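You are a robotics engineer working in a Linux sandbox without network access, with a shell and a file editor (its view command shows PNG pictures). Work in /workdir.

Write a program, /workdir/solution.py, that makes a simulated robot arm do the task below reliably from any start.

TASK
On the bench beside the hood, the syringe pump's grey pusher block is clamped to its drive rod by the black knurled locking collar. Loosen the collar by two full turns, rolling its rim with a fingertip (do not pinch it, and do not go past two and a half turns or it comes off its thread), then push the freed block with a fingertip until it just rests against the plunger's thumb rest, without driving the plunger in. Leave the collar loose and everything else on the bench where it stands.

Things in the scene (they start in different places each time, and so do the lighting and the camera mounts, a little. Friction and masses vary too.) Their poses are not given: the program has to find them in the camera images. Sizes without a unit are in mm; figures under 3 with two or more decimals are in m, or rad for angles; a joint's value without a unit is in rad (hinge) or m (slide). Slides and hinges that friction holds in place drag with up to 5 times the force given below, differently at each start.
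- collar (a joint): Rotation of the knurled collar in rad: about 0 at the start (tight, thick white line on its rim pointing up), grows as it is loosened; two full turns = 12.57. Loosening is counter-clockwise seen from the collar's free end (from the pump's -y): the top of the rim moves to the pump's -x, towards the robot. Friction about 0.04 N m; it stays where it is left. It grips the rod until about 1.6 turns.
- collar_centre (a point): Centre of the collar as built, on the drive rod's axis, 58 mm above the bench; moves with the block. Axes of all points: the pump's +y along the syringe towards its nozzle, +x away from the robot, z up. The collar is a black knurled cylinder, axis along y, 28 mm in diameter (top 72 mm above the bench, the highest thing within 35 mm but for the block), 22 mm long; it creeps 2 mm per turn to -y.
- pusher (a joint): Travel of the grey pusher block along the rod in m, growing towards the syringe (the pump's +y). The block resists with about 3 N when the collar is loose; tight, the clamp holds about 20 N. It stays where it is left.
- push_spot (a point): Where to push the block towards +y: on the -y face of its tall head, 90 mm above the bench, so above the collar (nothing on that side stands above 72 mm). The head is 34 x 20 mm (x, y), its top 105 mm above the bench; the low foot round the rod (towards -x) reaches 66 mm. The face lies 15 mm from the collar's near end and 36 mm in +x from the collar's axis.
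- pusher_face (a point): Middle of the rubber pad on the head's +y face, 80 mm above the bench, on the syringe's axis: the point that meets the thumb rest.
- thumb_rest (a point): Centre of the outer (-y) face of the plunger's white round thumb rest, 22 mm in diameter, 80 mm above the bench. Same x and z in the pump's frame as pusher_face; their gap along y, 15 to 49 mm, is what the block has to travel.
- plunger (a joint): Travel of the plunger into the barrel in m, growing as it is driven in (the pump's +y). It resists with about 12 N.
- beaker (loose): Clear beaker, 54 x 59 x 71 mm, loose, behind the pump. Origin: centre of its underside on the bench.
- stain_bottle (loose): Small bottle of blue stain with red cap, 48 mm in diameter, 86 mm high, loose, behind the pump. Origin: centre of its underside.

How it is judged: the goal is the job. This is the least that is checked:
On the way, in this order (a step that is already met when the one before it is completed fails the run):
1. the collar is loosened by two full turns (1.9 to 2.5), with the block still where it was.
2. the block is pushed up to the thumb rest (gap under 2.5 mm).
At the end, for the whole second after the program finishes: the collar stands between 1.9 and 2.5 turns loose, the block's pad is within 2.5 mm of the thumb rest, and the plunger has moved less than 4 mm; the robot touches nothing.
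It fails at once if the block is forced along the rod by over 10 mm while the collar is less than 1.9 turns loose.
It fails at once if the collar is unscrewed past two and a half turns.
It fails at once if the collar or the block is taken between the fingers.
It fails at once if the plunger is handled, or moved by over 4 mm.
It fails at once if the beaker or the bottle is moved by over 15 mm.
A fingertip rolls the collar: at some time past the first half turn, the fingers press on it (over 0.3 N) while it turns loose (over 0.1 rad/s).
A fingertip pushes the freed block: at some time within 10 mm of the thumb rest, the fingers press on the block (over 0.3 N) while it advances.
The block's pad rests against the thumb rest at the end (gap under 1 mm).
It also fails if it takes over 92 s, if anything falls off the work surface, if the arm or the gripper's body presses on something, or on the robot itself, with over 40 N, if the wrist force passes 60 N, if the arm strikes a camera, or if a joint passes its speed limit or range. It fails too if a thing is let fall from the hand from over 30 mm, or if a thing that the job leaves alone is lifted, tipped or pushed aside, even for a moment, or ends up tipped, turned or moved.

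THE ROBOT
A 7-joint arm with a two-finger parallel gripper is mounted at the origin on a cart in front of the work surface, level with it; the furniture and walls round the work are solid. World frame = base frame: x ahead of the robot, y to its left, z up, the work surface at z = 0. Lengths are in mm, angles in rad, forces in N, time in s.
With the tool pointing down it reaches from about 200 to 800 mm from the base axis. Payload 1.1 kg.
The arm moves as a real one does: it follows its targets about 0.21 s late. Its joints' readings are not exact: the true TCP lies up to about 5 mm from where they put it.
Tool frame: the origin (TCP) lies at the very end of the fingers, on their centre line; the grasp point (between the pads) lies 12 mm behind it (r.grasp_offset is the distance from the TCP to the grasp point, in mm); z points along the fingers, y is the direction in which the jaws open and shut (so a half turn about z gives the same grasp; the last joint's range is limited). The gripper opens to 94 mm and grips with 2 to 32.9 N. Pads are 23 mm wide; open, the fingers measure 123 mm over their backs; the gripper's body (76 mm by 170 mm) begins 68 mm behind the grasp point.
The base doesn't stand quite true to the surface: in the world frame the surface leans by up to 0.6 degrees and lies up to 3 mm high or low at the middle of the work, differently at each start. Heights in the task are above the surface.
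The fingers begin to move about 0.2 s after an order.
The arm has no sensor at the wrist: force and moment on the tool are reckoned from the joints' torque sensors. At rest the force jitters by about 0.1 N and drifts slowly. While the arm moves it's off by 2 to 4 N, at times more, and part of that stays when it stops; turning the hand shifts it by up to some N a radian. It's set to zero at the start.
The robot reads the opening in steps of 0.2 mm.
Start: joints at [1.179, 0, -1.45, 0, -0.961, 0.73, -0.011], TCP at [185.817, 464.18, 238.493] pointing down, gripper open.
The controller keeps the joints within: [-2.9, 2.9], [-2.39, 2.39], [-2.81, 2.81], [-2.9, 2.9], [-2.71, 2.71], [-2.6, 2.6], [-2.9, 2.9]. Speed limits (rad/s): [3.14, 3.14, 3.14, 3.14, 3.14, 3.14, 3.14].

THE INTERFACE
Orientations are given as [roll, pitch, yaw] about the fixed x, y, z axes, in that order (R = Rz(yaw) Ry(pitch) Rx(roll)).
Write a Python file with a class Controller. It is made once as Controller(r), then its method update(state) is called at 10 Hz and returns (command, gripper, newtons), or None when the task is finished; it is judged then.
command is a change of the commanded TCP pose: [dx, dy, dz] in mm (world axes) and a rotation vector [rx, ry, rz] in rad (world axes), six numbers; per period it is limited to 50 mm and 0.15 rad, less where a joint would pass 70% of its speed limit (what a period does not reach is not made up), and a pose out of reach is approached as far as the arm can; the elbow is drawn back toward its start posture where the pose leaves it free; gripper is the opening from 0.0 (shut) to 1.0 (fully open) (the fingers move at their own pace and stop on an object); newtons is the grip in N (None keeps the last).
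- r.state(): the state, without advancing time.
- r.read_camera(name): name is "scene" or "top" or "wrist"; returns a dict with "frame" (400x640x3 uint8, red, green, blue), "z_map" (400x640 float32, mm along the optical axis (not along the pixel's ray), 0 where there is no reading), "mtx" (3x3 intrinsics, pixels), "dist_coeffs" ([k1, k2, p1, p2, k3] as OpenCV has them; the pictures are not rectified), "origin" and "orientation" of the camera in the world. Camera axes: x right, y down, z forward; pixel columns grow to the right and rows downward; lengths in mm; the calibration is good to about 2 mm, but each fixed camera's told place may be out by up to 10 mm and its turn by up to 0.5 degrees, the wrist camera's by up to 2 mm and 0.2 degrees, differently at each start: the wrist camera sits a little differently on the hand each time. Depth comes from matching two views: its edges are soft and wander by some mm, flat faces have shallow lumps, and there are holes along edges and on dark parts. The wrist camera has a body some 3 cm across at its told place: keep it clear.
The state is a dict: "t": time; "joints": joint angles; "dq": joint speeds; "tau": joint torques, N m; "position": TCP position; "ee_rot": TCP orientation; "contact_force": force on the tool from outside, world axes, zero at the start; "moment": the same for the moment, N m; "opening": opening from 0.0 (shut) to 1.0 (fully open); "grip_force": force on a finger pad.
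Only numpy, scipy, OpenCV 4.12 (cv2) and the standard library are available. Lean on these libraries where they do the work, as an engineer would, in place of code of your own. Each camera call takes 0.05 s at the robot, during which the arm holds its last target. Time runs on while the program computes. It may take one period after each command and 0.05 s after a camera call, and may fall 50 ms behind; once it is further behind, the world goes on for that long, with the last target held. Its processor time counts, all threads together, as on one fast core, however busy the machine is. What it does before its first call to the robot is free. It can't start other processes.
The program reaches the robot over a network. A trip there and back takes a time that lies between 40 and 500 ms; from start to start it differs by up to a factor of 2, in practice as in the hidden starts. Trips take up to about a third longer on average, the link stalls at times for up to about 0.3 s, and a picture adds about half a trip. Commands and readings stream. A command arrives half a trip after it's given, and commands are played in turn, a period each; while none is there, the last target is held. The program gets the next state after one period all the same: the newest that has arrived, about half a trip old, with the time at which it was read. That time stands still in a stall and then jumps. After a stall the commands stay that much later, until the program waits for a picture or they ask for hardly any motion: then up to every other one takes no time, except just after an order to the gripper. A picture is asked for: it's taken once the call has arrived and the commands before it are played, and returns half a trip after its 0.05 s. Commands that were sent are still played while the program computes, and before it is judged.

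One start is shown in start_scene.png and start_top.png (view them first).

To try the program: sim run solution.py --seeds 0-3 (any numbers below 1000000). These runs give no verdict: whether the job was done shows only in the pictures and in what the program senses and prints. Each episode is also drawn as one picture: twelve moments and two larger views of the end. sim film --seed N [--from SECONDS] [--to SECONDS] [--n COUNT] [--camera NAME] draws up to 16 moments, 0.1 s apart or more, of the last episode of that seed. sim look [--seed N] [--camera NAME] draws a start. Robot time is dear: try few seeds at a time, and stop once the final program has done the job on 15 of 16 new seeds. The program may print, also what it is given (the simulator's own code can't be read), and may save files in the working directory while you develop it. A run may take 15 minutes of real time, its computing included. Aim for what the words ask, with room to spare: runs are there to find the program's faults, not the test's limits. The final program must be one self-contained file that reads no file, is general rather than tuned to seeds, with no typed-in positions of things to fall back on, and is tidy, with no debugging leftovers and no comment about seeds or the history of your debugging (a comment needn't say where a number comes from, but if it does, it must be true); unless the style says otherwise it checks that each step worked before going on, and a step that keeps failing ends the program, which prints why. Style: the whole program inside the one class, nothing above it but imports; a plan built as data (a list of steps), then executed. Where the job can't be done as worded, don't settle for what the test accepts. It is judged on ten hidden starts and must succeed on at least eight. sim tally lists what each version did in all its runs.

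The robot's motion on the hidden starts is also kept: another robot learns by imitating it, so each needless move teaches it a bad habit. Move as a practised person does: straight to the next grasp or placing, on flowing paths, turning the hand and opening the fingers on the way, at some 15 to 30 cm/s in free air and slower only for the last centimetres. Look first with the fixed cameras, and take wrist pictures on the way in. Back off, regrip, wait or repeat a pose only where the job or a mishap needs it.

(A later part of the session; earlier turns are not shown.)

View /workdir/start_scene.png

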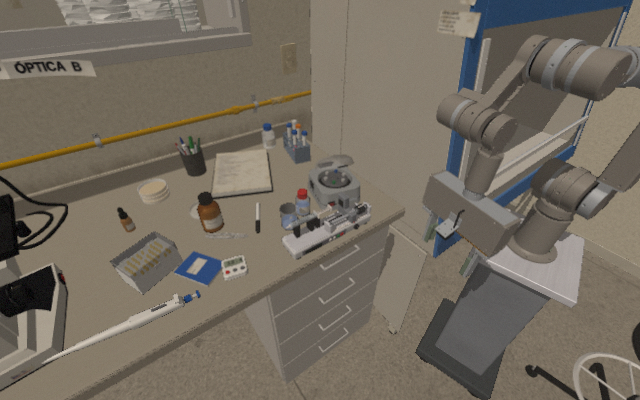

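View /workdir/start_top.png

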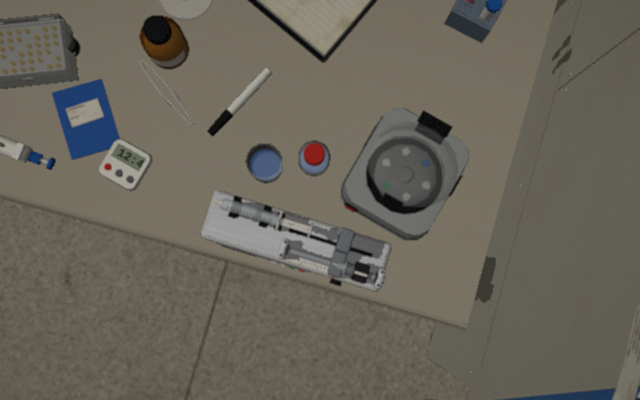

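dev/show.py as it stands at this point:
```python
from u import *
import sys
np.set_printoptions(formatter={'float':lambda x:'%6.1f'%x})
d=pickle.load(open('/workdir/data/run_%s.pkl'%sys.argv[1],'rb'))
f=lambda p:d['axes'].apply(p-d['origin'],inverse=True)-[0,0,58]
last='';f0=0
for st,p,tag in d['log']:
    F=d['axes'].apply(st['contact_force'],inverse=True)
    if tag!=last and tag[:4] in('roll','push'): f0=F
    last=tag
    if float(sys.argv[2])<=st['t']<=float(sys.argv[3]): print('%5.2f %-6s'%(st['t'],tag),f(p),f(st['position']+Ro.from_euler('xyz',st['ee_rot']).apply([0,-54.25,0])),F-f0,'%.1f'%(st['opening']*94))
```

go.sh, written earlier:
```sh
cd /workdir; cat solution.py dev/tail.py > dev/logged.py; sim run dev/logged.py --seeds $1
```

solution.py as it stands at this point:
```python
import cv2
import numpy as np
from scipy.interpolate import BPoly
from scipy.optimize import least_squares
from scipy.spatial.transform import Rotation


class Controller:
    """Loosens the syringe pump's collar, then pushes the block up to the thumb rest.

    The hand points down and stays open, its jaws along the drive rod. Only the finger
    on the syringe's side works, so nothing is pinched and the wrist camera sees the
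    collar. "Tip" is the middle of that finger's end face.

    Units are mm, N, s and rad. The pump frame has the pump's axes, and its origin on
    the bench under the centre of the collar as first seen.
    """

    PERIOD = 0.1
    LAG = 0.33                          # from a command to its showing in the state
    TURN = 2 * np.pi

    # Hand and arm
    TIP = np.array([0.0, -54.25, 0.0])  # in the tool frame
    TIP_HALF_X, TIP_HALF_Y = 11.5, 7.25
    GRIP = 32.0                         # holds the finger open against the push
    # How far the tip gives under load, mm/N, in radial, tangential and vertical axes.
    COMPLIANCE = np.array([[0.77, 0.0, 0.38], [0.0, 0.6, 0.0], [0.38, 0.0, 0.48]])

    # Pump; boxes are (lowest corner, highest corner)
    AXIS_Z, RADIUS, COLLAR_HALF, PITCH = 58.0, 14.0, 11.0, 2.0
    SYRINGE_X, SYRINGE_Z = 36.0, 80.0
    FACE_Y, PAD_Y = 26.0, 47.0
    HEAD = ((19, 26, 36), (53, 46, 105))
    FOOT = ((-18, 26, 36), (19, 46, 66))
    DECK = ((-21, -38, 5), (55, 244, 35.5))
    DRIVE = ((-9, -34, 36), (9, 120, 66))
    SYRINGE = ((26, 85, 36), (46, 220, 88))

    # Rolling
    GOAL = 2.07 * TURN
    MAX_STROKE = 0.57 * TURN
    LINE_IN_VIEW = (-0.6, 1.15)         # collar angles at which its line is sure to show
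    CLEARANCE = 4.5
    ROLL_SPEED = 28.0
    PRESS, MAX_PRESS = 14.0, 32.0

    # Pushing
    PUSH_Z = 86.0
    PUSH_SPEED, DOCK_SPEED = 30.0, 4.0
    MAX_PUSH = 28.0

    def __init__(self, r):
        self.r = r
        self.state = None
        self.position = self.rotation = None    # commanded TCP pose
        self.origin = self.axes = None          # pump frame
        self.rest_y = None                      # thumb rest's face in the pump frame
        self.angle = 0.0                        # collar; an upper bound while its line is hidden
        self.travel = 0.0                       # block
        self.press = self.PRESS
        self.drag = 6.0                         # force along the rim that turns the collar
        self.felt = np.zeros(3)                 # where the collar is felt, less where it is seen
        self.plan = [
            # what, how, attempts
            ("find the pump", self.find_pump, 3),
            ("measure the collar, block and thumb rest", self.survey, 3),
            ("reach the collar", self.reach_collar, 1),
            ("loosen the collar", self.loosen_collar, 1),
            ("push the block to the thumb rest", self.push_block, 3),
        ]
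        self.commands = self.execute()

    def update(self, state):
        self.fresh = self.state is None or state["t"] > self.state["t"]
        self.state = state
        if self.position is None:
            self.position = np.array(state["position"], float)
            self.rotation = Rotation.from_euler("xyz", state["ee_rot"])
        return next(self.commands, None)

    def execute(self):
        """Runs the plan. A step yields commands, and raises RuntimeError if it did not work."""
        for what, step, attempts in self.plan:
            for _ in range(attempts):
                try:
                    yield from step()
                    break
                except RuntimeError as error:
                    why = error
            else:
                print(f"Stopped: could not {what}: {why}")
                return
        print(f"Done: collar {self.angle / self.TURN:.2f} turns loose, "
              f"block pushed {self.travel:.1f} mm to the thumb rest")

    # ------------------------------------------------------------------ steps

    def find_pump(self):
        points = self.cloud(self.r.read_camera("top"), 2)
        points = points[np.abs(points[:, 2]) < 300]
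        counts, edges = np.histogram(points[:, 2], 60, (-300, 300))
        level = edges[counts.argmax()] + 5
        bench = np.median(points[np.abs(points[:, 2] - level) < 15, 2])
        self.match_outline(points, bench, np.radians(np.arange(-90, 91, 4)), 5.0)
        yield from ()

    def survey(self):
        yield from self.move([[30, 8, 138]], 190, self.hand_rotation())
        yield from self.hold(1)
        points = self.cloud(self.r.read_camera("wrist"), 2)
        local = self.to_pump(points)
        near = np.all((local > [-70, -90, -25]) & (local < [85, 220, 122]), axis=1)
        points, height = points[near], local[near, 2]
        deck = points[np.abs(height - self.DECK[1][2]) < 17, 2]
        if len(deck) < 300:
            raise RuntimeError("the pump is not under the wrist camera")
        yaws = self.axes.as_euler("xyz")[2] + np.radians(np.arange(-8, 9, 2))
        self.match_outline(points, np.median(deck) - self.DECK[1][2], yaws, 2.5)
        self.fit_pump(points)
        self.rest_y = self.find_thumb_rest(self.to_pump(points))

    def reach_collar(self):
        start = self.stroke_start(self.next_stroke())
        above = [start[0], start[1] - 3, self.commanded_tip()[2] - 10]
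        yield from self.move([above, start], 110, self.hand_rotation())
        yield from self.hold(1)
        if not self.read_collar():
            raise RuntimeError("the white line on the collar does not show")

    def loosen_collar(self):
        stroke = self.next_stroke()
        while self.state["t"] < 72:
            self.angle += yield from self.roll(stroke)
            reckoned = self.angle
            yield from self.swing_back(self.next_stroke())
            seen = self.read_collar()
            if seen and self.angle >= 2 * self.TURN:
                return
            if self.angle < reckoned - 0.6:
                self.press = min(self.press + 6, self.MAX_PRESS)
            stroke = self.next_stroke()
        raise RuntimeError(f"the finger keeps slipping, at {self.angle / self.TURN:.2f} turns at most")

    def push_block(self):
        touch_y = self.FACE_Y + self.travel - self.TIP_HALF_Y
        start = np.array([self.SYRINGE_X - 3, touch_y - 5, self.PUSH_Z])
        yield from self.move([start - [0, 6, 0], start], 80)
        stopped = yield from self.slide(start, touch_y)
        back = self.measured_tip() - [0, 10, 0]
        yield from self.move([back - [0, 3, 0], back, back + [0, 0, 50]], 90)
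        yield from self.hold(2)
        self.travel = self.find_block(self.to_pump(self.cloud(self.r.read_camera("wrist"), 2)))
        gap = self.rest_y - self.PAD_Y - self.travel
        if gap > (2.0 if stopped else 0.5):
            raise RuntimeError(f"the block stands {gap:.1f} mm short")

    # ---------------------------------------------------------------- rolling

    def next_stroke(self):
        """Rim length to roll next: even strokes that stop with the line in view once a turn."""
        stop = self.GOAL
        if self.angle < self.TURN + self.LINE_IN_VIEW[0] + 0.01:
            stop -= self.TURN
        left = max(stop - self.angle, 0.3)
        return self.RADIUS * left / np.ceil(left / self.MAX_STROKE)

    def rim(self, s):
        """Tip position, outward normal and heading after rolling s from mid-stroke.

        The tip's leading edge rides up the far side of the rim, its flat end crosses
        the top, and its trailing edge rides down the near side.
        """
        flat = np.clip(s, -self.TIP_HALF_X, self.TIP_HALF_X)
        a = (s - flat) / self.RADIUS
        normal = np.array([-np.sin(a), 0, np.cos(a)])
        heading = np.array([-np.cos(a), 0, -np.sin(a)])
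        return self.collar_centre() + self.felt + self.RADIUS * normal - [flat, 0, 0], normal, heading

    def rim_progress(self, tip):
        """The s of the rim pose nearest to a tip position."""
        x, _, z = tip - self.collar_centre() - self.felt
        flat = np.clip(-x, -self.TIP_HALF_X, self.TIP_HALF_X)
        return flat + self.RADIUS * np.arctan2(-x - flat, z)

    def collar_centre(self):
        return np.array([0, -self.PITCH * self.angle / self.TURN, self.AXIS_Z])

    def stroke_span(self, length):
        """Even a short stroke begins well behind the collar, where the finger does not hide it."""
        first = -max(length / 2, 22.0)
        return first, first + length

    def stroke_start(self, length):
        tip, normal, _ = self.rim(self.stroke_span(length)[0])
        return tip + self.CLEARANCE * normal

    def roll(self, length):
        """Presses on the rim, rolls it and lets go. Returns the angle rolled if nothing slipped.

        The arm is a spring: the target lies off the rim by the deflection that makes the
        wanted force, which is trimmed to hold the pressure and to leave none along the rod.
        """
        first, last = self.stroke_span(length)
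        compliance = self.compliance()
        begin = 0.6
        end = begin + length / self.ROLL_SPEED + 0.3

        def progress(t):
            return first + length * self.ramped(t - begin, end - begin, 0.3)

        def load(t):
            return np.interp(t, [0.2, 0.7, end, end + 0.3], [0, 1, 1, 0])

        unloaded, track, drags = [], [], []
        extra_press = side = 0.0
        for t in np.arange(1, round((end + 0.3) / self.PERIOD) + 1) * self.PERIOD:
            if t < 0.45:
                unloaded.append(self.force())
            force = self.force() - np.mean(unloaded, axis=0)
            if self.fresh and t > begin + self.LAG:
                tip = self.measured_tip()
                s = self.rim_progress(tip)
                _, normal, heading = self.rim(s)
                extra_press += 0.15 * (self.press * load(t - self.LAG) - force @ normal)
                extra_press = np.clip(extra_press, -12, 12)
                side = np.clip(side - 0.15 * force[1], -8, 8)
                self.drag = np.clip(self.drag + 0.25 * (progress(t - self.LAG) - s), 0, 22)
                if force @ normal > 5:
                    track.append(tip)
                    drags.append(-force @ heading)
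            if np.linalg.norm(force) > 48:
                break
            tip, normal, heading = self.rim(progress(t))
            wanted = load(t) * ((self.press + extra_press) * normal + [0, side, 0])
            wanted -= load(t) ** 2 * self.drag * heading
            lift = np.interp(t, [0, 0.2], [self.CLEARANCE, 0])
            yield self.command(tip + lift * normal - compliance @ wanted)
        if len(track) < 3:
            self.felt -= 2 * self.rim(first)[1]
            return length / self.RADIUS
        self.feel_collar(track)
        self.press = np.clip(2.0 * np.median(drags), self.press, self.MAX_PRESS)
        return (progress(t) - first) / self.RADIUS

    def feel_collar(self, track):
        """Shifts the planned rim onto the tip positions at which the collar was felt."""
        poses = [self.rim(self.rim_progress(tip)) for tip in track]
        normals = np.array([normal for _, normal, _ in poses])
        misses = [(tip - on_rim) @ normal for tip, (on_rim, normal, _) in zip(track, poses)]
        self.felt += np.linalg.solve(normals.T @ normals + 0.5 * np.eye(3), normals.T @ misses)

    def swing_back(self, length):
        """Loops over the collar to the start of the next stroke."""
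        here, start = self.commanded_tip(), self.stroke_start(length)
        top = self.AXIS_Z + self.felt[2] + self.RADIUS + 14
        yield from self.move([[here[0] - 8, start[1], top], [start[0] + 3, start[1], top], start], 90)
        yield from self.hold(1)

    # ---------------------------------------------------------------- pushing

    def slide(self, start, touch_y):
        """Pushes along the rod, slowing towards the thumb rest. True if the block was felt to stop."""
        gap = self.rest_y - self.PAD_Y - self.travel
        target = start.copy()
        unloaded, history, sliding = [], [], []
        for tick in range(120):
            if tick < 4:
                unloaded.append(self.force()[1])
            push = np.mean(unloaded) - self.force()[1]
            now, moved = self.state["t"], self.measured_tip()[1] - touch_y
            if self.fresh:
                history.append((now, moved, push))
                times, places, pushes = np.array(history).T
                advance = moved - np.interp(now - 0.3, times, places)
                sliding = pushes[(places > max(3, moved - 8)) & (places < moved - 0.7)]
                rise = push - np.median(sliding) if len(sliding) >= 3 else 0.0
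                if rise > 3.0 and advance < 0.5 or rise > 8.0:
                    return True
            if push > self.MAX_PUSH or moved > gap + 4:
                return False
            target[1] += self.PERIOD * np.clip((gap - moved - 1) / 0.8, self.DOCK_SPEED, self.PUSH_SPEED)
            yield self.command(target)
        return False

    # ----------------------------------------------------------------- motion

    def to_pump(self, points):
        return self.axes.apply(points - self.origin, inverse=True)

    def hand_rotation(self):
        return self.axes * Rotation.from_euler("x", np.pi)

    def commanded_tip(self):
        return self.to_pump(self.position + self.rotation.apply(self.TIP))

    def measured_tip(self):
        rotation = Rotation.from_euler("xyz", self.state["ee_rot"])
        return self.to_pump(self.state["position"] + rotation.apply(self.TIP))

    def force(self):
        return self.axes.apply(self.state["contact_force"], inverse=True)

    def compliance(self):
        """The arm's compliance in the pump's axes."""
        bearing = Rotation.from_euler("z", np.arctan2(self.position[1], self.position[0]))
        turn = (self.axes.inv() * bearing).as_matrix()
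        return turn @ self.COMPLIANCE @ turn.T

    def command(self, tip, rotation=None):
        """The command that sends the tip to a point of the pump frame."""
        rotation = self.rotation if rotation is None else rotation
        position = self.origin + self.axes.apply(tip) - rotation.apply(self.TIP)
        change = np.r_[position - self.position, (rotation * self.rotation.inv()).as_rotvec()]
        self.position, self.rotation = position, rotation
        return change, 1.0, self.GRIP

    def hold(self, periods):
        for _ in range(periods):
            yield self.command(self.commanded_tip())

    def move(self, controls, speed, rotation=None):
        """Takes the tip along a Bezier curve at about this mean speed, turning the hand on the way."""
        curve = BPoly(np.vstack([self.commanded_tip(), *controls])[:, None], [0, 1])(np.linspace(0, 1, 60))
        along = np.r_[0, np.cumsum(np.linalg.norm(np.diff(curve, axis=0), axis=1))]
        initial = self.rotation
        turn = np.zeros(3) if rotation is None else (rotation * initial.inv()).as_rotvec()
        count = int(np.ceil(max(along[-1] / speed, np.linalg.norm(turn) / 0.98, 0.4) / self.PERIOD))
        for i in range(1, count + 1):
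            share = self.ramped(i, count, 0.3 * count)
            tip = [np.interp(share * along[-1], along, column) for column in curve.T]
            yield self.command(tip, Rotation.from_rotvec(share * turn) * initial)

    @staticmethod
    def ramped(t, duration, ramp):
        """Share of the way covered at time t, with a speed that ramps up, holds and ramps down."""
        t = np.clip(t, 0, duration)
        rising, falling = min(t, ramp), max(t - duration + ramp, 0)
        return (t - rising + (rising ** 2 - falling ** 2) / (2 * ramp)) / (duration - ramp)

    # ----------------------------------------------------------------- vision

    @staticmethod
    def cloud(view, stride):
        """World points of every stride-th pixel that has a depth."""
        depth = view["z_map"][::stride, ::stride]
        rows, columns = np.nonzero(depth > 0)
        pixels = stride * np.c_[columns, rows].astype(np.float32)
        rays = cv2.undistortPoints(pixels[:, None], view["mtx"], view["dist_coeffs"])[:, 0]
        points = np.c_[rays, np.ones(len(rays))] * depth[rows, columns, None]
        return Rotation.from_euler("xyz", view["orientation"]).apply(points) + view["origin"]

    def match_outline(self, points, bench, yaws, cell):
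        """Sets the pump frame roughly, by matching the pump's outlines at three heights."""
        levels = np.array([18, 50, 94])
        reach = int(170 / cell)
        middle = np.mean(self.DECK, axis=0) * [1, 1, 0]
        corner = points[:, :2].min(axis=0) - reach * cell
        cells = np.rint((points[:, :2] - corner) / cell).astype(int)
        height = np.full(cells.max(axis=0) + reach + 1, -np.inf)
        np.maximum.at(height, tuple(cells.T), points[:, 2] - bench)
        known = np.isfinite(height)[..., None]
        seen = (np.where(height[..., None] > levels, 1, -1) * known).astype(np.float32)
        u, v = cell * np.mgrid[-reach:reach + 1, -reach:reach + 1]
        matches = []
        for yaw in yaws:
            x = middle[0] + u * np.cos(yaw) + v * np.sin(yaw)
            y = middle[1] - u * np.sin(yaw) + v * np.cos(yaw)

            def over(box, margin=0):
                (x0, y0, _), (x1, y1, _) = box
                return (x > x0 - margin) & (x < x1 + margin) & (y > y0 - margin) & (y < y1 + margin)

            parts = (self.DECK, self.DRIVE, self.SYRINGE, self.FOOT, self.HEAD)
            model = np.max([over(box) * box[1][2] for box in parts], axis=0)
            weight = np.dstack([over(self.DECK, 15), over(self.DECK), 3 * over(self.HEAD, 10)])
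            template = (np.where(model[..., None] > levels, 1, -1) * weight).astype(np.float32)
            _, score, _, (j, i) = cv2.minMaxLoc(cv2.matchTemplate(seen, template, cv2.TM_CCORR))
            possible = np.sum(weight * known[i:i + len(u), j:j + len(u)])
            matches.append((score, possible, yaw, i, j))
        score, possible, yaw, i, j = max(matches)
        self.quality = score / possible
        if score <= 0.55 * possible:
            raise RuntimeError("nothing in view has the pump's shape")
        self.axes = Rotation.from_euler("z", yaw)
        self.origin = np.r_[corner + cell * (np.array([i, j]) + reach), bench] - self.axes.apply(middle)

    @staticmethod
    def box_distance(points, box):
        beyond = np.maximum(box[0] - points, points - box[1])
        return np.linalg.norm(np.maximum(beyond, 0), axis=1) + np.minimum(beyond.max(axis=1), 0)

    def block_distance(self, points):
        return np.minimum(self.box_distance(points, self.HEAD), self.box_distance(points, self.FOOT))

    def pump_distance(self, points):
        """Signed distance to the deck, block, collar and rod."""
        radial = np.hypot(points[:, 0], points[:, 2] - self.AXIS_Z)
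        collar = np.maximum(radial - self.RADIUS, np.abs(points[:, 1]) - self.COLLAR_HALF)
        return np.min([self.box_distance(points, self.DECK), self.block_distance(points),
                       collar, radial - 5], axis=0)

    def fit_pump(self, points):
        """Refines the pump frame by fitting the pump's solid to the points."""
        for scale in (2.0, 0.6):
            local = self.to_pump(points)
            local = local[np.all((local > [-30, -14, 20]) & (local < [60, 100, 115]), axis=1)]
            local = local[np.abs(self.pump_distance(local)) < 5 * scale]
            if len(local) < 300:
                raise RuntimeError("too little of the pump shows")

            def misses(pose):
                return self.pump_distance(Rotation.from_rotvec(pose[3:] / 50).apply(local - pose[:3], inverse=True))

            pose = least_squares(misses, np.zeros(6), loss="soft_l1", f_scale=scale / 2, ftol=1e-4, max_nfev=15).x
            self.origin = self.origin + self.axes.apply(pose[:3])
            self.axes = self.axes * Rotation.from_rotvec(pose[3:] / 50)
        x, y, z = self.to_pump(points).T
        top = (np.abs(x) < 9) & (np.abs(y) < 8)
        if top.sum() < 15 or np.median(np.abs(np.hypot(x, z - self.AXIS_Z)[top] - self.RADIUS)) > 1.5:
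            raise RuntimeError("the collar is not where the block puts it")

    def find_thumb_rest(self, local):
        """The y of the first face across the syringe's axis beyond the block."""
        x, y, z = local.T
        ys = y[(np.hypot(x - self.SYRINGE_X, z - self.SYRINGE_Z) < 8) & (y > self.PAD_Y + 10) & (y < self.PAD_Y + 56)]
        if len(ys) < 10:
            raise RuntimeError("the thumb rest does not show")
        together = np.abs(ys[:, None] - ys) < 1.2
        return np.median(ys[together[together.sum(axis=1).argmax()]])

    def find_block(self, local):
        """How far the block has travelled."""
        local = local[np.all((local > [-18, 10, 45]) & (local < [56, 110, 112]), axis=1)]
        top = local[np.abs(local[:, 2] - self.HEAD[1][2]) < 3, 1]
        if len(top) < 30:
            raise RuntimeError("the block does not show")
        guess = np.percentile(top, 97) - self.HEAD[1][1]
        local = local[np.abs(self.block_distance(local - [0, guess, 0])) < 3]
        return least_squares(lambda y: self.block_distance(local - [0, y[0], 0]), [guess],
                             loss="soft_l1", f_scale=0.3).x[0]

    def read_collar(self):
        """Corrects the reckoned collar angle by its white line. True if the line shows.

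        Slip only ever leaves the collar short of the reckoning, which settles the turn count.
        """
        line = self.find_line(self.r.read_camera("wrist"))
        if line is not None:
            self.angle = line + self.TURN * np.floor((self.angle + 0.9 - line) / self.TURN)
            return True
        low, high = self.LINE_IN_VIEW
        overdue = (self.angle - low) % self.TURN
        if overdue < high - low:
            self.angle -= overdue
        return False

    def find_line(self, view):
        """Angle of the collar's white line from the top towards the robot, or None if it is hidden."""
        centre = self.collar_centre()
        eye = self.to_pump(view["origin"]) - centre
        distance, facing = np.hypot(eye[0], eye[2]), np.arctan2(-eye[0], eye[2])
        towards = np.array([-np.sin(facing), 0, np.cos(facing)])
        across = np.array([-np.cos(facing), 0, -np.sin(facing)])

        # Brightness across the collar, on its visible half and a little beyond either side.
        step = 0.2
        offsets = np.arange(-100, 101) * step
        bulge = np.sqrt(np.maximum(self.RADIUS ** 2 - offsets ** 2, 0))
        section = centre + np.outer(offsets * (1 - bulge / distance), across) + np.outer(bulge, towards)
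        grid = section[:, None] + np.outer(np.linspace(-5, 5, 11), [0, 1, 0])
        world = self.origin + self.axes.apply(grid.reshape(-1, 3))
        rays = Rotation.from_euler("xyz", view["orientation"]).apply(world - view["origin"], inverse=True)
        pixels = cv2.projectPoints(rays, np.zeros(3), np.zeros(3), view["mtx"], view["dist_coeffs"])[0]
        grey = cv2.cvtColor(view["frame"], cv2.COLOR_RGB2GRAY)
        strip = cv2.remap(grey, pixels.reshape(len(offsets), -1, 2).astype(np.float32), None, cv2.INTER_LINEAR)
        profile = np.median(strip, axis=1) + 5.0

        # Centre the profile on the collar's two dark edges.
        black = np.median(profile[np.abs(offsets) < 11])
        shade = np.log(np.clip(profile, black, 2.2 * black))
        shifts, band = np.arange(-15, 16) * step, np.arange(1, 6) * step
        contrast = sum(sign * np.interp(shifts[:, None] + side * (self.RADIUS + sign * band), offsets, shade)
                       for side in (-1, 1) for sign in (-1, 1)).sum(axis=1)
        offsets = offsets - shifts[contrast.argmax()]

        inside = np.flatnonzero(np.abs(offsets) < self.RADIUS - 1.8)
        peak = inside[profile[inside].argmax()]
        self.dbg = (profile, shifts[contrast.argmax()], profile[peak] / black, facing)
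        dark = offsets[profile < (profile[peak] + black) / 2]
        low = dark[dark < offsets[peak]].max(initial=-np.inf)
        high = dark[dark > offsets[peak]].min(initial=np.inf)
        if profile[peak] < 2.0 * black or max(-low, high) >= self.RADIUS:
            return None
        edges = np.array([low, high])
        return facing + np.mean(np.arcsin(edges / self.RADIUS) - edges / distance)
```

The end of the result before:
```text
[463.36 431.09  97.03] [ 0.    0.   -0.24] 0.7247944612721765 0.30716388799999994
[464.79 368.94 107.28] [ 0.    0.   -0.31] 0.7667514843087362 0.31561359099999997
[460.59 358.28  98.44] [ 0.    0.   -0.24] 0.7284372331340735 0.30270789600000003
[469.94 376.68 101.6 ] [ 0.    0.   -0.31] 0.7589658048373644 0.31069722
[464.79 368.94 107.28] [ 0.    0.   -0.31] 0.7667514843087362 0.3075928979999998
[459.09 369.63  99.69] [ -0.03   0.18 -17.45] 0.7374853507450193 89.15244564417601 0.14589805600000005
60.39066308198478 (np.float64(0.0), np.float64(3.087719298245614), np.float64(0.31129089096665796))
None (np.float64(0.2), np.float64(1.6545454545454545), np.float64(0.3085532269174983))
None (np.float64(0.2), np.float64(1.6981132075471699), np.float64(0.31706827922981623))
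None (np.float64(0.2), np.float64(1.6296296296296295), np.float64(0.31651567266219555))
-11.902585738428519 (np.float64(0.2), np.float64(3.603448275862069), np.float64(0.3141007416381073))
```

```bash
cd /workdir; sh dev/go.sh 0; cd dev; python3 show.py 478025 2 40
```

```text
seed 0: ran (24.47 s, 0.22 s of it while the program computed)
  peaks (forces smoothed over 0.04 s; joint_speed as a share of its limit): {'wrist_N': 23.55, 'joint_speed': 0.61}
  printed:
    match [464.8 368.9 107.3] [ 0.     0.    -0.314] 0.77
    match [459.8 370.8  99.6] [ 0.     0.    -0.279] 0.8
    fit [458.8 369.7  99.7] [-0.001  0.009 -0.298] gap 41.7
    t 3.2 reck 0 -> -5 True press 14.0 drag 6.0 [0. 0. 0.] [0.   3.68 0.28]
    t 7.0 reck 190 -> 190 False press 14.0 drag 5.2 [-0.4  0.  -2.6] [0.   1.72 0.31]
    t 10.8 reck 385 -> 377 True press 14.0 drag 6.4 [-1.8  0.  -2.7] [0.8  3.89 0.33]
    t 14.6 reck 561 -> 561 False press 14.0 drag 2.0 [-3.6  0.  -2.2] [0.8  1.67 0.33]
    t 18.3 reck 745 -> 744 True press 14.0 drag 5.1 [-2.6  0.  -2.4] [0.8  3.68 0.33]
    slide True tip gap 0.03
    seen gap -0.61
    Done: collar 2.07 turns loose, block pushed 42.3 mm to the thumb rest
    log 478025
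seed 0 drawn, picture: /workdir/pics/film_7_0.png
1 run
 2.02        [  34.7    8.4   87.9] [  11.0   10.3   90.4] [  -8.6   -6.3   -2.0] 94.0
 2.12        [  33.3    6.7   86.0] [  22.6   10.0   90.6] [  -8.6   -7.8   -3.7] 94.0
 2.38        [  30.4    3.3   78.5] [  32.5    9.3   90.6] [  -9.4   -8.2   -2.6] 94.0
 2.47        [  28.0    0.8   65.4] [  33.5    8.9   90.0] [  -9.2   -7.8   -2.5] 94.0
 2.57        [  26.6   -0.3   51.4] [  34.1    8.4   89.7] [  -8.5   -8.1   -1.1] 94.0
 2.67        [  25.9   -0.6   37.4] [  33.2    6.3   80.5] [  -7.2   -7.4   -1.2] 94.0
 2.77        [  25.6   -0.4   23.8] [  29.9    3.1   68.7] [  -7.9   -8.3   -1.3] 94.0
 2.87        [  25.5   -0.1   15.0] [  28.1    1.4   57.5] [  -7.7   -9.8   -0.5] 94.0
 2.97        [  25.5    0.0   12.1] [  26.9    0.4   44.7] [  -6.4   -7.7   -0.1] 94.0
 3.07        [  25.5    0.0   12.1] [  26.1    0.2   33.7] [  -4.7   -7.1   -1.6] 94.0
 3.17 roll1  [  24.0    0.0   10.3] [  25.9    0.4   25.5] [   0.0    0.0    0.0] 94.0
 3.41 roll1  [  22.3    0.0    8.9] [  25.7    0.5   15.5] [  -1.7   -0.5    1.1] 94.0
 3.51 roll1  [  20.4   -0.6    7.6] [  25.7    0.6   14.1] [  -2.2    0.1    1.5] 94.0
 3.61 roll1  [  18.4   -1.2    6.3] [  25.3    0.1   12.3] [  -2.4   -0.2    0.7] 94.0
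 3.70 roll1  [  16.2   -1.7    5.2] [  24.7   -0.7    9.9] [  -2.2    0.1    0.6] 94.0
 3.80 roll1  [  13.9   -2.1    4.2] [  23.9   -1.8    6.7] [  -2.0   -0.4    0.5] 94.0
 3.90 roll1  [  11.2   -2.5    3.4] [  23.1   -2.7    3.9] [   0.6   -1.1    2.8] 94.0
 4.00 roll1  [  10.3   -2.9    3.9] [  21.7   -2.0    4.5] [   2.6   -0.6    2.1] 94.0
 4.11 roll1  [   8.7   -3.5    4.5] [  20.1   -1.3    5.6] [   7.1   -2.0    3.3] 94.0
 4.21 roll1  [   6.8   -4.3    4.9] [  19.1   -1.1    6.3] [   9.6   -2.0    5.6] 94.0
 4.30 roll1  [   5.1   -4.9    5.1] [  18.6   -0.8    7.3] [   9.9   -1.6    5.6] 94.0
 4.40 roll1  [   3.5   -5.5    4.9] [  17.6   -0.8    8.3] [   9.1   -3.0    6.4] 94.0
 4.50 roll1  [   0.5   -6.0    4.6] [  16.3   -0.8    9.3] [   8.8   -3.4    8.4] 94.0
 4.60 roll1  [  -2.6   -6.5    4.2] [  14.8   -0.8   10.1] [   8.1   -3.3    9.8] 94.0
 4.71 roll1  [  -5.7   -6.8    3.9] [  13.1   -1.0   10.9] [   6.9   -2.9   12.3] 94.0
 4.80 roll1  [  -8.8   -7.3    3.8] [  11.3   -0.8   12.2] [   6.0   -5.0   17.6] 94.0
 4.91 roll1  [ -11.7   -7.4    3.7] [   7.2   -1.0   12.6] [   1.8   -1.7   15.9] 94.0
 5.01 roll1  [ -14.5   -7.5    3.8] [   3.7   -1.1   12.3] [   0.6   -1.1   15.6] 94.0
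 5.11 roll1  [ -17.2   -7.6    3.8] [   0.9   -1.1   12.3] [   1.7   -2.0   17.1] 94.0
 5.21 roll1  [ -19.9   -7.7    4.0] [  -2.1   -1.2   12.4] [   0.9   -2.4   17.7] 94.0
 5.30 roll1  [ -21.1   -7.8    4.0] [  -4.8   -1.2   12.4] [   1.6   -1.6   17.3] 94.0
 5.41 roll1  [ -21.9   -7.8    3.8] [  -7.8   -1.2   12.4] [   1.4   -1.2   17.3] 94.0
 5.50 roll1  [ -22.4   -7.6    3.3] [ -10.3   -1.3   12.4] [   1.3   -1.3   16.3] 94.0
 5.61 roll1  [ -22.4   -7.2    2.7] [ -13.1   -1.4   12.1] [  -0.9   -0.3   15.8] 94.0
 5.70 roll1  [ -21.9   -6.9    2.4] [ -16.0   -2.1    9.8] [  -2.1    0.5   12.5] 94.0
 5.81 roll1  [ -21.0   -6.4    2.7] [ -18.8   -2.4    8.3] [  -3.4    2.3    8.7] 94.0
 5.91 roll1  [ -20.1   -3.9    5.5] [ -20.1   -2.5    7.3] [  -3.8    2.0    7.9] 94.0
 6.01 roll1  [ -20.6   -1.7    7.5] [ -20.3   -2.6    7.2] [  -3.7    1.7    7.5] 94.0
 6.11 roll1  [ -22.2   -0.0    8.9] [ -20.3   -2.6    7.2] [  -3.6    1.7    7.5] 94.0
 6.21 back   [ -23.0   -0.2   11.7] [ -20.6   -2.7    7.4] [  -2.6    1.2    5.2] 94.0
 6.31 back   [ -17.7   -0.6   18.2] [ -21.4   -2.3    7.9] [  -1.4   -0.2    2.2] 94.0
 6.41 back   [  -5.6   -0.9   21.0] [ -22.6   -1.4    8.5] [  -0.2   -0.4   -0.1] 94.0
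 6.51 back   [   6.8   -1.0   20.9] [ -23.1   -0.7   10.6] [  -1.1   -0.7   -0.0] 94.0
 6.60 back   [  18.9   -1.0   17.9] [ -21.9    1.2   15.0] [  -1.5   -0.7    0.3] 94.0
 6.70 back   [  25.2   -1.1   12.1] [ -16.2    2.5   19.2] [  -2.4    1.8    0.0] 94.0
 6.81 back   [  25.4   -1.1    9.1] [  -3.5    0.9   20.2] [  -4.3    0.3   -0.2] 94.0
 6.89 back   [  25.4   -1.1    9.1] [   7.7    0.6   19.0] [  -3.3    1.4    1.0] 94.0
 7.00 roll2  [  23.6   -1.1    7.7] [  18.4   -0.4   14.8] [   0.0    0.0    0.0] 94.0
 7.22 roll2  [  21.9   -1.1    6.3] [  24.0   -1.8    9.9] [   0.1    0.6    0.6] 94.0
 7.33 roll2  [  20.0   -1.7    4.9] [  24.7   -1.1   10.0] [   0.6   -0.1    0.2] 94.0
 7.42 roll2  [  18.0   -2.3    3.7] [  25.2   -0.5   10.1] [   0.6   -0.5    0.1] 94.0
 7.53 roll2  [  15.9   -2.8    2.5] [  25.9    0.2   10.1] [   1.7    0.1    0.6] 94.0
 7.63 roll2  [  13.6   -3.3    1.5] [  24.8   -1.3    6.2] [   2.2    1.2   -0.3] 94.0
 7.73 roll2  [  11.0   -3.7    0.7] [  23.2   -2.7    3.6] [   4.8    2.0    1.4] 94.0
 7.83 roll2  [  10.1   -4.1    1.1] [  22.1   -2.8    4.0] [   6.7    1.9    1.3] 94.0
 7.93 roll2  [   8.6   -4.6    1.9] [  21.2   -2.8    4.2] [  12.7    1.2    1.2] 94.0
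 8.03 roll2  [   6.8   -5.0    2.6] [  20.6   -2.8    4.4] [  14.5    1.0    2.7] 94.0
 8.12 roll2  [   5.1   -5.3    3.0] [  20.1   -2.8    5.1] [  15.0    1.2    3.7] 94.0
 8.23 roll2  [   3.4   -5.5    3.1] [  19.1   -2.7    6.2] [  14.4   -0.2    5.4] 94.0
 8.33 roll2  [   0.1   -5.7    2.9] [  18.3   -2.5    7.6] [  14.2   -1.2    7.3] 94.0
 8.43 roll2  [  -3.3   -6.1    2.5] [  17.0   -2.4    8.7] [  13.4   -2.8    9.2] 94.0
 8.53 roll2  [  -6.8   -6.4    2.2] [  15.4   -2.4    9.6] [  13.2   -2.4   10.4] 94.0
 8.62 roll2  [ -10.4   -7.0    1.8] [  13.5   -2.4   10.5] [  13.4   -5.1   14.1] 94.0
 8.72 roll2  [ -13.8   -7.5    1.7] [  10.7   -2.2   12.2] [  10.5   -6.8   20.8] 94.0
 8.83 roll2  [ -16.8   -7.6    1.8] [   5.6   -2.4   12.5] [   5.8   -3.0   20.1] 94.0
 8.93 roll2  [ -19.7   -7.7    2.0] [   2.1   -2.4   12.1] [   7.1   -3.2   20.2] 94.0
 9.03 roll2  [ -22.5   -7.9    2.2] [  -1.1   -2.5   12.3] [   5.3   -4.3   19.9] 94.0
 9.12 roll2  [ -24.5   -8.5    1.6] [  -4.5   -2.5   12.3] [   4.9   -4.0   19.8] 94.0
 9.22 roll2  [ -26.1   -9.1    0.7] [  -7.6   -2.6   12.3] [   4.7   -3.8   20.0] 94.0
 9.32 roll2  [ -27.3   -9.4   -0.5] [ -10.5   -2.7   12.2] [   4.7   -2.4   20.0] 94.0
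 9.43 roll2  [ -27.9   -9.4   -1.8] [ -13.8   -2.8   11.7] [   2.2   -0.2   15.2] 94.0
 9.53 roll2  [ -27.3   -9.2   -2.3] [ -18.2   -3.7    8.6] [   1.5    1.3   11.5] 94.0
 9.62 roll2  [ -26.1   -8.8   -2.0] [ -21.6   -4.8    5.9] [  -0.6    1.7    8.1] 94.0
 9.73 roll2  [ -22.8   -5.5    2.2] [ -24.5   -6.0    3.0] [  -1.3    0.9    6.0] 94.0
 9.82 roll2  [ -21.8   -3.0    4.8] [ -24.8   -6.2    2.2] [  -1.4    1.1    5.5] 94.0
 9.93 roll2  [ -22.7   -1.1    6.2] [ -24.8   -6.2    2.2] [  -1.6    1.1    5.7] 94.0
10.03 back   [ -23.4   -1.3    9.0] [ -24.7   -6.1    3.0] [  -2.4    0.6    2.0] 94.0
10.12 back   [ -19.7   -1.7   16.3] [ -24.5   -5.7    3.7] [  -2.9    0.2    0.2] 94.0
10.22 back   [  -8.4   -1.9   20.5] [ -24.2   -5.3    4.4] [  -2.5   -1.8   -0.7] 94.0
10.32 back   [   3.6   -2.1   21.1] [ -23.2   -3.9    7.6] [   1.9   -2.0    0.7] 94.0
10.43 back   [  15.5   -2.1   18.9] [ -20.9   -0.6   14.3] [   1.7   -0.8    0.6] 94.0
10.53 back   [  22.1   -2.1   13.7] [ -15.6    1.2   19.4] [  -0.0   -0.1    0.1] 94.0
10.62 back   [  22.3   -2.1   10.9] [  -5.8   -0.3   20.7] [   1.1   -0.0    1.6] 94.0
10.73 back   [  22.3   -2.1   10.9] [   7.0   -1.5   19.1] [   1.1   -0.4    1.7] 94.0
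10.83 roll3  [  21.1   -2.1    8.9] [  16.1   -2.0   15.6] [   0.0    0.0    0.0] 94.0
11.07 roll3  [  19.5   -2.1    7.3] [  21.7   -2.9   11.6] [  -0.4    0.3   -2.0] 94.0
11.18 roll3  [  17.7   -2.8    5.9] [  22.0   -2.7   11.7] [  -0.6   -0.4   -2.1] 94.0
11.26 roll3  [  15.6   -3.4    4.6] [  22.7   -1.9   11.9] [  -1.0   -0.7   -2.4] 94.0
11.38 roll3  [  13.5   -4.0    3.3] [  23.2   -0.8   11.8] [  -1.2   -0.7   -2.2] 94.0
11.47 roll3  [  11.1   -4.5    2.2] [  22.1   -1.9    8.4] [  -0.6   -0.3   -3.0] 94.0
11.57 roll3  [   8.3   -5.0    1.3] [  21.6   -2.7    5.4] [   1.6    1.6    1.8] 94.0
11.68 roll3  [   7.3   -5.3    1.7] [  20.3   -2.9    5.2] [   8.3   -0.0    0.7] 94.0
11.78 roll3  [   5.8   -5.9    2.2] [  19.5   -2.6    5.4] [  13.0   -1.5    2.6] 94.0
11.88 roll3  [   4.0   -6.4    2.7] [  18.9   -2.7    5.8] [  14.4   -1.3    3.7] 94.0
11.97 roll3  [   2.4   -6.8    3.0] [  18.5   -2.5    6.8] [  15.7   -1.0    4.7] 94.0
12.07 roll3  [  -0.0   -7.0    3.0] [  17.5   -2.4    7.9] [  15.5   -2.0    6.2] 94.0
12.18 roll3  [  -3.2   -7.3    2.8] [  16.1   -2.4    9.0] [  14.2   -2.9    7.6] 94.0
12.28 roll3  [  -6.5   -7.6    2.6] [  14.6   -2.4    9.9] [  12.4   -3.5    9.8] 94.0
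12.38 roll3  [  -9.9   -7.9    2.4] [  12.6   -2.4   10.8] [  11.1   -3.9   14.0] 94.0
12.47 roll3  [ -13.2   -8.2    2.4] [   9.9   -2.3   12.3] [   7.9   -4.0   16.6] 94.0
12.57 roll3  [ -16.1   -8.2    2.6] [   5.4   -2.5   12.4] [   5.4   -1.7   18.1] 94.0
12.67 roll3  [ -19.0   -8.2    2.8] [   1.8   -2.4   12.1] [   6.7   -2.6   17.7] 94.0
12.78 roll3  [ -21.7   -8.0    3.1] [  -1.7   -2.5   12.3] [   5.9   -0.9   18.1] 94.0
12.87 roll3  [ -24.2   -8.1    3.2] [  -4.7   -2.6   12.3] [   5.9   -1.8   18.2] 94.0
12.97 roll3  [ -26.1   -8.6    2.4] [  -7.8   -2.6   12.3] [   6.0   -2.7   18.1] 94.0
13.07 roll3  [ -27.6   -8.9    1.4] [ -11.0   -2.7   12.2] [   5.9   -1.6   17.5] 94.0
13.18 roll3  [ -28.0   -8.9    0.1] [ -15.3   -3.2   10.8] [   3.8    1.7    5.7] 94.0
13.27 roll3  [ -27.1   -8.7   -0.3] [ -20.1   -3.9    7.8] [   0.5    0.7    4.6] 94.0
13.38 roll3  [ -25.5   -8.3    0.3] [ -24.0   -5.4    4.7] [  -2.5    0.4    3.3] 94.0
13.47 roll3  [ -22.7   -5.8    3.7] [ -25.5   -6.2    2.7] [  -2.6    0.3    1.1] 94.0
13.57 roll3  [ -22.1   -3.9    5.8] [ -26.9   -8.2    0.6] [  -0.8   -0.6   -1.7] 94.0
13.67 roll3  [ -23.1   -2.2    7.2] [ -26.9   -8.2    0.7] [  -0.5   -0.5   -1.5] 94.0
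13.78 back   [ -23.9   -2.3    9.9] [ -26.5   -7.6    1.9] [  -0.4   -0.5   -2.0] 94.0
13.87 back   [ -20.2   -2.7   17.1] [ -25.1   -5.7    4.6] [  -1.9   -0.5   -1.6] 94.0
13.97 back   [  -9.0   -2.9   21.1] [ -23.9   -3.9    6.9] [  -2.5   -0.4   -1.2] 94.0
14.06 back   [   2.9   -3.0   21.6] [ -23.3   -2.8    9.3] [  -2.0    0.6   -2.2] 94.0
14.18 back   [  14.5   -3.1   19.1] [ -21.7   -0.7   15.2] [  -1.1   -0.1   -1.5] 94.0
14.28 back   [  20.8   -3.1   13.8] [ -16.8    0.6   19.7] [  -1.9   -0.1   -1.9] 94.0
14.37 back   [  21.0   -3.1   10.9] [  -7.9   -0.9   20.9] [  -1.0   -0.4   -1.8] 94.0
14.47 back   [  21.0   -3.1   10.9] [   5.4   -1.7   19.5] [   0.8   -1.2   -1.7] 94.0
14.57 roll4  [  19.4   -3.1    9.3] [  14.7   -2.7   15.9] [   0.0    0.0    0.0] 94.0
14.79 roll4  [  17.8   -3.1    7.8] [  19.9   -3.9   11.6] [   0.2    0.7   -1.3] 94.0
14.89 roll4  [  16.0   -3.9    6.3] [  20.4   -3.5   11.7] [   0.5    0.5   -0.9] 94.0
14.99 roll4  [  14.1   -4.6    4.9] [  21.1   -2.7   11.9] [   0.2    0.6   -1.0] 94.0
15.10 roll4  [  12.2   -5.2    3.6] [  21.7   -2.0   11.7] [   0.2    0.6   -0.1] 94.0
15.20 roll4  [  10.3   -5.9    2.2] [  20.7   -3.5    7.8] [   0.7    0.2    2.3] 94.0
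15.29 roll4  [   8.0   -6.6    1.1] [  20.6   -3.7    6.7] [   2.7    1.2    5.4] 94.0
15.39 roll4  [   7.3   -6.9    1.7] [  19.5   -3.9    6.5] [   7.7    0.2    4.8] 94.0
15.50 roll4  [   6.2   -7.2    2.7] [  19.1   -3.9    6.3] [  10.0   -0.0    5.8] 94.0
15.59 roll4  [   4.6   -7.4    3.6] [  18.9   -3.9    6.4] [  12.5    0.3    5.8] 94.0
15.69 roll4  [   3.0   -7.4    4.3] [  18.7   -4.0    7.0] [  14.0    1.4    5.9] 94.0
15.80 roll4  [   0.4   -7.4    4.3] [  17.8   -4.0    7.9] [  13.4    0.9    6.4] 94.0
15.90 roll4  [  -3.2   -7.6    3.9] [  16.6   -3.9    8.9] [  11.5   -0.5    7.6] 94.0
16.00 roll4  [  -6.9   -7.8    3.5] [  15.1   -3.9    9.8] [  10.9   -0.6    8.9] 94.0
16.09 roll4  [ -10.7   -8.0    3.2] [  13.2   -3.9   10.7] [  10.5   -1.2   12.0] 94.0
16.19 roll4  [ -14.3   -8.3    3.0] [  10.3   -3.7   12.3] [   8.3   -3.5   17.2] 94.0
16.28 roll4  [ -17.7   -8.3    3.1] [   5.9   -3.9   12.5] [   3.4   -0.7   18.3] 94.0
16.40 roll4  [ -20.7   -8.4    3.3] [   1.1   -3.9   12.2] [   2.9   -2.2   19.2] 94.0
16.49 roll4  [ -23.6   -8.3    3.6] [  -2.2   -3.9   12.2] [   4.7   -1.8   20.2] 94.0
16.59 roll4  [ -26.2   -8.5    3.5] [  -5.4   -4.0   12.3] [   4.5   -1.1   18.6] 94.0
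16.70 roll4  [ -28.2   -8.9    2.7] [  -8.1   -4.0   12.3] [   3.6   -0.9   18.3] 94.0
16.80 roll4  [ -29.9   -9.3    1.4] [ -10.8   -4.1   12.3] [   3.8   -0.6   16.5] 94.0
16.89 roll4  [ -30.6   -9.4   -0.1] [ -14.2   -4.3   11.6] [   3.3    3.8    6.4] 94.0
17.00 roll4  [ -30.1   -9.3   -0.7] [ -19.1   -5.2    8.6] [   1.7    2.0    6.4] 94.0
17.09 roll4  [ -29.0   -8.7   -0.5] [ -22.4   -6.4    6.1] [   0.6    4.2    7.0] 94.0
17.19 roll4  [ -25.2   -6.1    3.7] [ -25.4   -8.1    3.4] [   0.3    2.5    2.1] 94.0
17.29 roll4  [ -23.9   -4.4    6.3] [ -27.6  -10.2    0.1] [   1.4    0.4   -0.5] 94.0
17.40 roll4  [ -24.9   -3.2    7.7] [ -28.0  -10.3   -0.5] [   1.3    0.1   -0.1] 94.0
17.49 back   [ -25.6   -3.3   10.5] [ -28.4   -9.9   -0.4] [   1.2   -1.2   -1.5] 94.0
17.58 back   [ -21.2   -3.7   17.5] [ -27.7   -8.3    2.9] [   0.2   -1.0   -2.8] 94.0
17.69 back   [  -9.6   -4.0   21.0] [ -25.9   -5.5    6.6] [  -0.7   -0.6   -2.9] 94.0
17.80 back   [   2.6   -4.1   21.4] [ -25.1   -4.2    8.9] [  -1.4    0.5   -2.5] 94.0
17.89 back   [  14.6   -4.1   19.2] [ -24.5   -3.1   12.1] [  -0.5    1.0   -3.3] 94.0
17.99 back   [  21.3   -4.1   14.0] [ -22.2   -1.0   17.2] [  -0.3    1.1   -0.4] 94.0
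18.10 back   [  21.5   -4.1   11.1] [ -13.3   -1.5   20.6] [   0.3    1.4    0.7] 94.0
18.20 back   [  21.5   -4.1   11.1] [  -1.5   -2.8   20.6] [  -0.3    0.4   -1.2] 94.0
18.30 back   [  23.5   -2.0   14.1] [  10.2   -3.1   18.3] [   2.0    0.2   -0.3] 94.0
18.60 back   [  28.1    3.4   20.8] [  20.4   -4.6   11.9] [   1.2   -0.5    1.1] 94.0
18.70 back   [  32.1   10.0   26.7] [  21.1   -3.9   12.5] [   0.8   -0.6    0.3] 94.0
18.80 back   [  33.0   13.8   28.0] [  23.2   -1.6   14.8] [   0.3   -0.1   -0.6] 94.0
18.91 push   [  33.0   16.7   28.0] [  26.8    2.6   20.0] [   0.0    0.0    0.0] 94.0
19.00 push   [  33.0   19.8   28.0] [  30.7    7.4   24.6] [  -1.1    0.0   -0.0] 94.0
19.10 push   [  33.0   22.8   28.0] [  33.9   11.0   27.3] [  -0.5    1.1    0.4] 94.0
19.20 push   [  33.0   25.8   28.0] [  35.9   13.2   28.1] [  -1.8    1.8    0.1] 94.0
19.30 push   [  33.0   28.7   28.0] [  36.2   16.1   28.5] [  -1.9    1.7   -0.4] 94.0
19.41 push   [  33.0   31.8   28.0] [  35.7   19.0   28.6] [   2.7   -4.6   -0.8] 94.0
19.51 push   [  33.0   34.8   28.0] [  35.8   22.0   28.6] [   2.9   -3.9    0.2] 94.0
19.61 push   [  33.0   37.7   28.0] [  35.8   25.0   28.6] [   3.5   -2.4    1.1] 94.0
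19.70 push   [  33.0   40.8   28.0] [  35.8   27.7   28.6] [   3.0   -3.2    2.0] 94.0
19.80 push   [  33.0   43.8   28.0] [  35.8   30.7   28.6] [   3.0   -3.0    2.0] 94.0
19.90 push   [  33.0   46.7   28.0] [  35.9   33.7   28.6] [   2.8   -3.2    1.8] 94.0
20.01 push   [  33.0   49.6   28.0] [  35.9   36.9   28.6] [   2.4   -3.0    2.1] 94.0
20.09 push   [  33.0   52.1   28.0] [  35.9   39.4   28.6] [   2.4   -2.0    2.2] 94.0
20.20 push   [  33.0   54.2   28.0] [  36.0   42.6   28.6] [   2.5   -2.5    2.1] 94.0
20.30 push   [  33.0   55.9   28.0] [  36.0   45.5   28.6] [   2.3   -3.2    1.8] 94.0
20.41 push   [  33.0   57.3   28.0] [  36.0   48.4   28.7] [   2.7   -4.1    1.6] 94.0
20.51 push   [  33.0   58.4   28.0] [  36.0   50.6   28.6] [   4.0   -3.7    1.0] 94.0
20.61 push   [  33.0   59.3   28.0] [  36.0   52.4   28.7] [   4.0   -3.4    1.2] 94.0
20.70 push   [  33.0   60.0   28.0] [  36.1   53.9   28.7] [   4.2   -3.3    0.8] 94.0
20.81 push   [  33.0   60.5   28.0] [  36.1   55.3   28.7] [   3.5   -3.3    1.6] 94.0
20.90 push   [  33.0   60.9   28.0] [  36.1   56.3   28.7] [   3.5   -3.6    1.3] 94.0
20.99 push   [  33.0   61.3   28.0] [  36.1   57.0   28.7] [   3.4   -3.5    1.4] 94.0
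21.11 push   [  33.0   61.7   28.0] [  36.1   57.8   28.7] [   3.3   -3.6    1.4] 94.0
21.20 push   [  33.0   62.1   28.0] [  36.1   58.3   28.7] [   3.1   -3.4    1.7] 94.0
21.30 push   [  33.0   62.5   28.0] [  36.1   58.7   28.7] [   2.8   -3.1    1.6] 94.0
21.40 push   [  33.0   62.9   28.0] [  36.1   59.1   28.7] [   3.1   -3.1    2.1] 94.0
21.51 push   [  33.0   63.3   28.0] [  36.1   59.5   28.7] [   2.8   -2.7    1.6] 94.0
21.61 push   [  33.0   63.7   28.0] [  36.1   59.9   28.7] [   3.0   -2.9    1.3] 94.0
21.71 push   [  33.0   64.1   28.0] [  36.1   60.3   28.7] [   3.1   -3.2    1.3] 94.0
21.80 push   [  33.0   64.5   28.0] [  36.1   60.3   28.7] [   3.4   -3.9    1.8] 94.0
21.91 push   [  33.0   64.9   28.0] [  36.1   60.3   28.7] [   3.5   -5.2    2.5] 93.8
22.01 push   [  33.0   65.3   28.0] [  36.1   60.4   28.7] [   2.6   -5.4    2.9] 93.8
22.10 out    [  33.5   62.4   28.1] [  36.1   60.4   28.7] [   2.6   -6.4    3.4] 93.8
22.15 out    [  35.1   53.9   30.0] [  36.1   60.4   28.7] [   2.4   -6.7    3.5] 93.8
22.15 out    [  36.0   50.4   41.6] [  36.1   60.4   28.7] [   2.4   -6.7    3.5] 93.8
22.41 out    [  36.1   50.2   54.2] [  36.1   60.4   28.7] [   2.4   -7.3    3.8] 93.8
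22.50 out    [  36.1   50.4   66.7] [  36.1   60.4   28.7] [   2.4   -7.3    3.8] 93.8
22.61 out    [  36.1   50.4   75.7] [  35.4   60.3   29.1] [   0.8   -1.1   -2.2] 94.0
22.71 out    [  36.1   50.4   78.7] [  34.6   59.5   34.5] [  -0.6    3.2   -1.5] 94.0
22.81 out    [  36.1   50.4   78.7] [  33.0   54.0   42.2] [  -2.1    4.4   -0.5] 94.0
22.91 out    [  36.1   50.4   78.7] [  34.0   52.7   55.6] [  -2.4    3.1    0.7] 94.0
23.01 out    [  36.1   50.4   78.7] [  35.5   52.4   68.1] [  -2.3    0.7    2.1] 94.0
```

```bash
cd /workdir; python3 - <<'E'
s=open('solution.py').read()
s=s.replace("    TIP_HALF_X, TIP_HALF_Y = 11.5, 7.25\n","    TIP_HALF_X = 9.0                    # of the end face that bears flat on the rim\n    TIP_HALF_Y = 7.25\n")
s=s.replace("""            if t < 0.45:
                unloaded.append(self.force())
            force = self.force() - np.mean(unloaded, axis=0)""","""            if t < 0.55:
                unloaded.append(self.force())
            force = self.force() - np.mean(unloaded[-3:], axis=0)""")
s=s.replace("    CLEARANCE = 4.5","    CLEARANCE = 5.0")
open('solution.py','w').write(s)
E
sh dev/go.sh 1-4
```

```text
seed 1: ran (24.07 s, 0.2 s of it while the program computed)
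  peaks (forces smoothed over 0.04 s; joint_speed as a share of its limit): {'wrist_N': 21.8, 'joint_speed': 0.57}
  printed:
    match [463.4 431.1  97. ] [ 0.     0.    -0.244] 0.72
    match [467.3 415.3  96.1] [ 0.     0.    -0.209] 0.78
    fit [469.8 419.5  97.1] [-0.007  0.009 -0.208] gap 22.7
    t 3.1 reck 0 -> 0 True press 14.0 drag 6.0 [0. 0. 0.] [-0.2   2.14  0.28]
    t 7.0 reck 193 -> 193 False press 14.0 drag 5.3 [-1.1  0.  -1. ] [0.6  1.08 0.32]
    t 10.8 reck 385 -> 414 True press 14.0 drag 12.6 [-0.8  0.  -1.1] [0.8  2.13 0.32]
    t 14.3 reck 580 -> 580 False press 14.0 drag 12.7 [-0.7  0.  -1.1] [0.2  1.08 0.31]
    t 17.9 reck 745 -> 781 True press 14.0 drag 10.1 [-0.8  0.  -1.1] [0.6  2.08 0.32]
    slide True tip gap -2.46
    seen gap -1.38
    Done: collar 2.17 turns loose, block pushed 24.1 mm to the thumb rest
    log 484912
seed 2: ran (26.55 s, 0.2 s of it while the program computed)
  peaks (forces smoothed over 0.04 s; joint_speed as a share of its limit): {'wrist_N': 28.42, 'joint_speed': 0.61}
  printed:
    match [469.9 376.7 101.6] [ 0.     0.    -0.314] 0.76
    match [459.3 375.9  96.1] [ 0.     0.    -0.279] 0.82
    fit [459.8 378.9  95.5] [ 0.006  0.006 -0.299] gap 27.3
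    t 3.3 reck 0 -> 2 True press 14.0 drag 6.0 [0. 0. 0.] [0.   3.97 0.28]
    t 7.1 reck 193 -> 193 False press 14.0 drag 7.7 [-1.4  0.  -1. ] [-0.2   1.86  0.31]
    t 11.1 reck 385 -> 420 True press 14.0 drag 9.3 [-1.4  0.  -1.1] [0.   3.02 0.32]
    t 14.8 reck 583 -> 583 False press 14.0 drag 12.7 [-1.2  0.  -1.2] [-0.2   1.93  0.32]
    t 18.3 reck 745 -> 686 False press 14.0 drag 11.3 [-1.4  0.  -1.1] [-2.8   1.89  0.32]
    t 20.8 reck 745 -> 735 True press 20.0 drag 19.4 [-1.6  0.  -1.7] [0.   2.   0.33]
    slide True tip gap -0.17
    seen gap -0.64
    Done: collar 2.04 turns loose, block pushed 27.9 mm to the thumb rest
    log 459698
seed 3: ran (24.83 s, 0.21 s of it while the program computed)
  peaks (forces smoothed over 0.04 s; joint_speed as a share of its limit): {'wrist_N': 22.53, 'joint_speed': 0.6}
  printed:
    match [460.6 358.3  98.4] [ 0.     0.    -0.244] 0.73
    match [456.3 368.   95.4] [ 0.     0.    -0.244] 0.78
    fit [460.4 371.2  95.1] [ 0.003 -0.009 -0.25 ] gap 35.3
    t 3.2 reck 0 -> 9 True press 14.0 drag 6.0 [0. 0. 0.] [-0.4   3.75  0.28]
    t 6.9 reck 197 -> 197 False press 14.0 drag 11.2 [ 0.6  0.  -2.9] [0.6  1.7  0.31]
    t 10.7 reck 385 -> 365 True press 14.0 drag 8.9 [ 0.3  0.  -2.9] [0.6  3.86 0.32]
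    t 14.5 reck 555 -> 555 False press 14.0 drag 7.5 [ 0.1  0.  -3. ] [0.4  1.65 0.31]
    t 18.4 reck 745 -> 755 True press 14.0 drag 7.9 [ 0.   0.  -2.8] [0.2  3.52 0.32]
    slide True tip gap -1.16
    seen gap -0.89
    Done: collar 2.10 turns loose, block pushed 36.2 mm to the thumb rest
    log 462136
seed 4: ran (34.48 s, 0.18 s of it while the program computed)
  peaks (forces smoothed over 0.04 s; joint_speed as a share of its limit): {'wrist_N': 40.9, 'joint_speed': 0.6}
  printed:
    match [458.1 394.2  97.7] [ 0.     0.    -0.314] 0.74
    match [461.9 395.9 100.2] [ 0.     0.    -0.279] 0.81
    fit [462.6 395.  101. ] [-0.006  0.007 -0.296] gap 37.0
    t 3.1 reck 0 -> -3 True press 14.0 drag 6.0 [0. 0. 0.] [0.2  2.56 0.29]
    t 7.1 reck 191 -> 191 False press 14.0 drag 6.5 [ 0.5  0.  -1.7] [0.2  1.37 0.3 ]
    t 11.1 reck 385 -> 395 True press 14.0 drag 8.0 [ 0.5  0.  -1.8] [0.6  3.57 0.31]
    t 14.8 reck 570 -> 570 False press 14.0 drag 12.2 [ 1.   0.  -1.9] [0.2  1.26 0.31]
    t 18.5 reck 745 -> 686 False press 14.0 drag 8.5 [ 0.6  0.  -1.9] [-2.6   1.28  0.31]
    t 20.9 reck 745 -> 686 False press 20.0 drag 15.7 [ 0.2  0.  -2. ] [0.6  1.28 0.32]
    t 23.3 reck 745 -> 686 False press 26.0 drag 12.1 [-0.2  0.  -2.2] [0.6  1.28 0.32]
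    t 25.7 reck 745 -> 686 False press 32.0 drag 18.4 [-0.2  0.  -2.5] [0.6  1.21 0.33]
    t 28.1 reck 745 -> 738 True press 32.0 drag 15.4 [-0.1  0.  -2.6] [0.6  3.   0.32]
    slide True tip gap -2.33
    seen gap -1.39
    Done: collar 2.05 turns loose, block pushed 38.4 mm to the thumb rest
    log 484318
seed 1 drawn, picture: /workdir/pics/film_11_1.png
seed 2 drawn, picture: /workdir/pics/film_11_2.png
seed 3 drawn, picture: /workdir/pics/film_11_3.png
seed 4 drawn, picture: /workdir/pics/film_11_4.png
4 run
```

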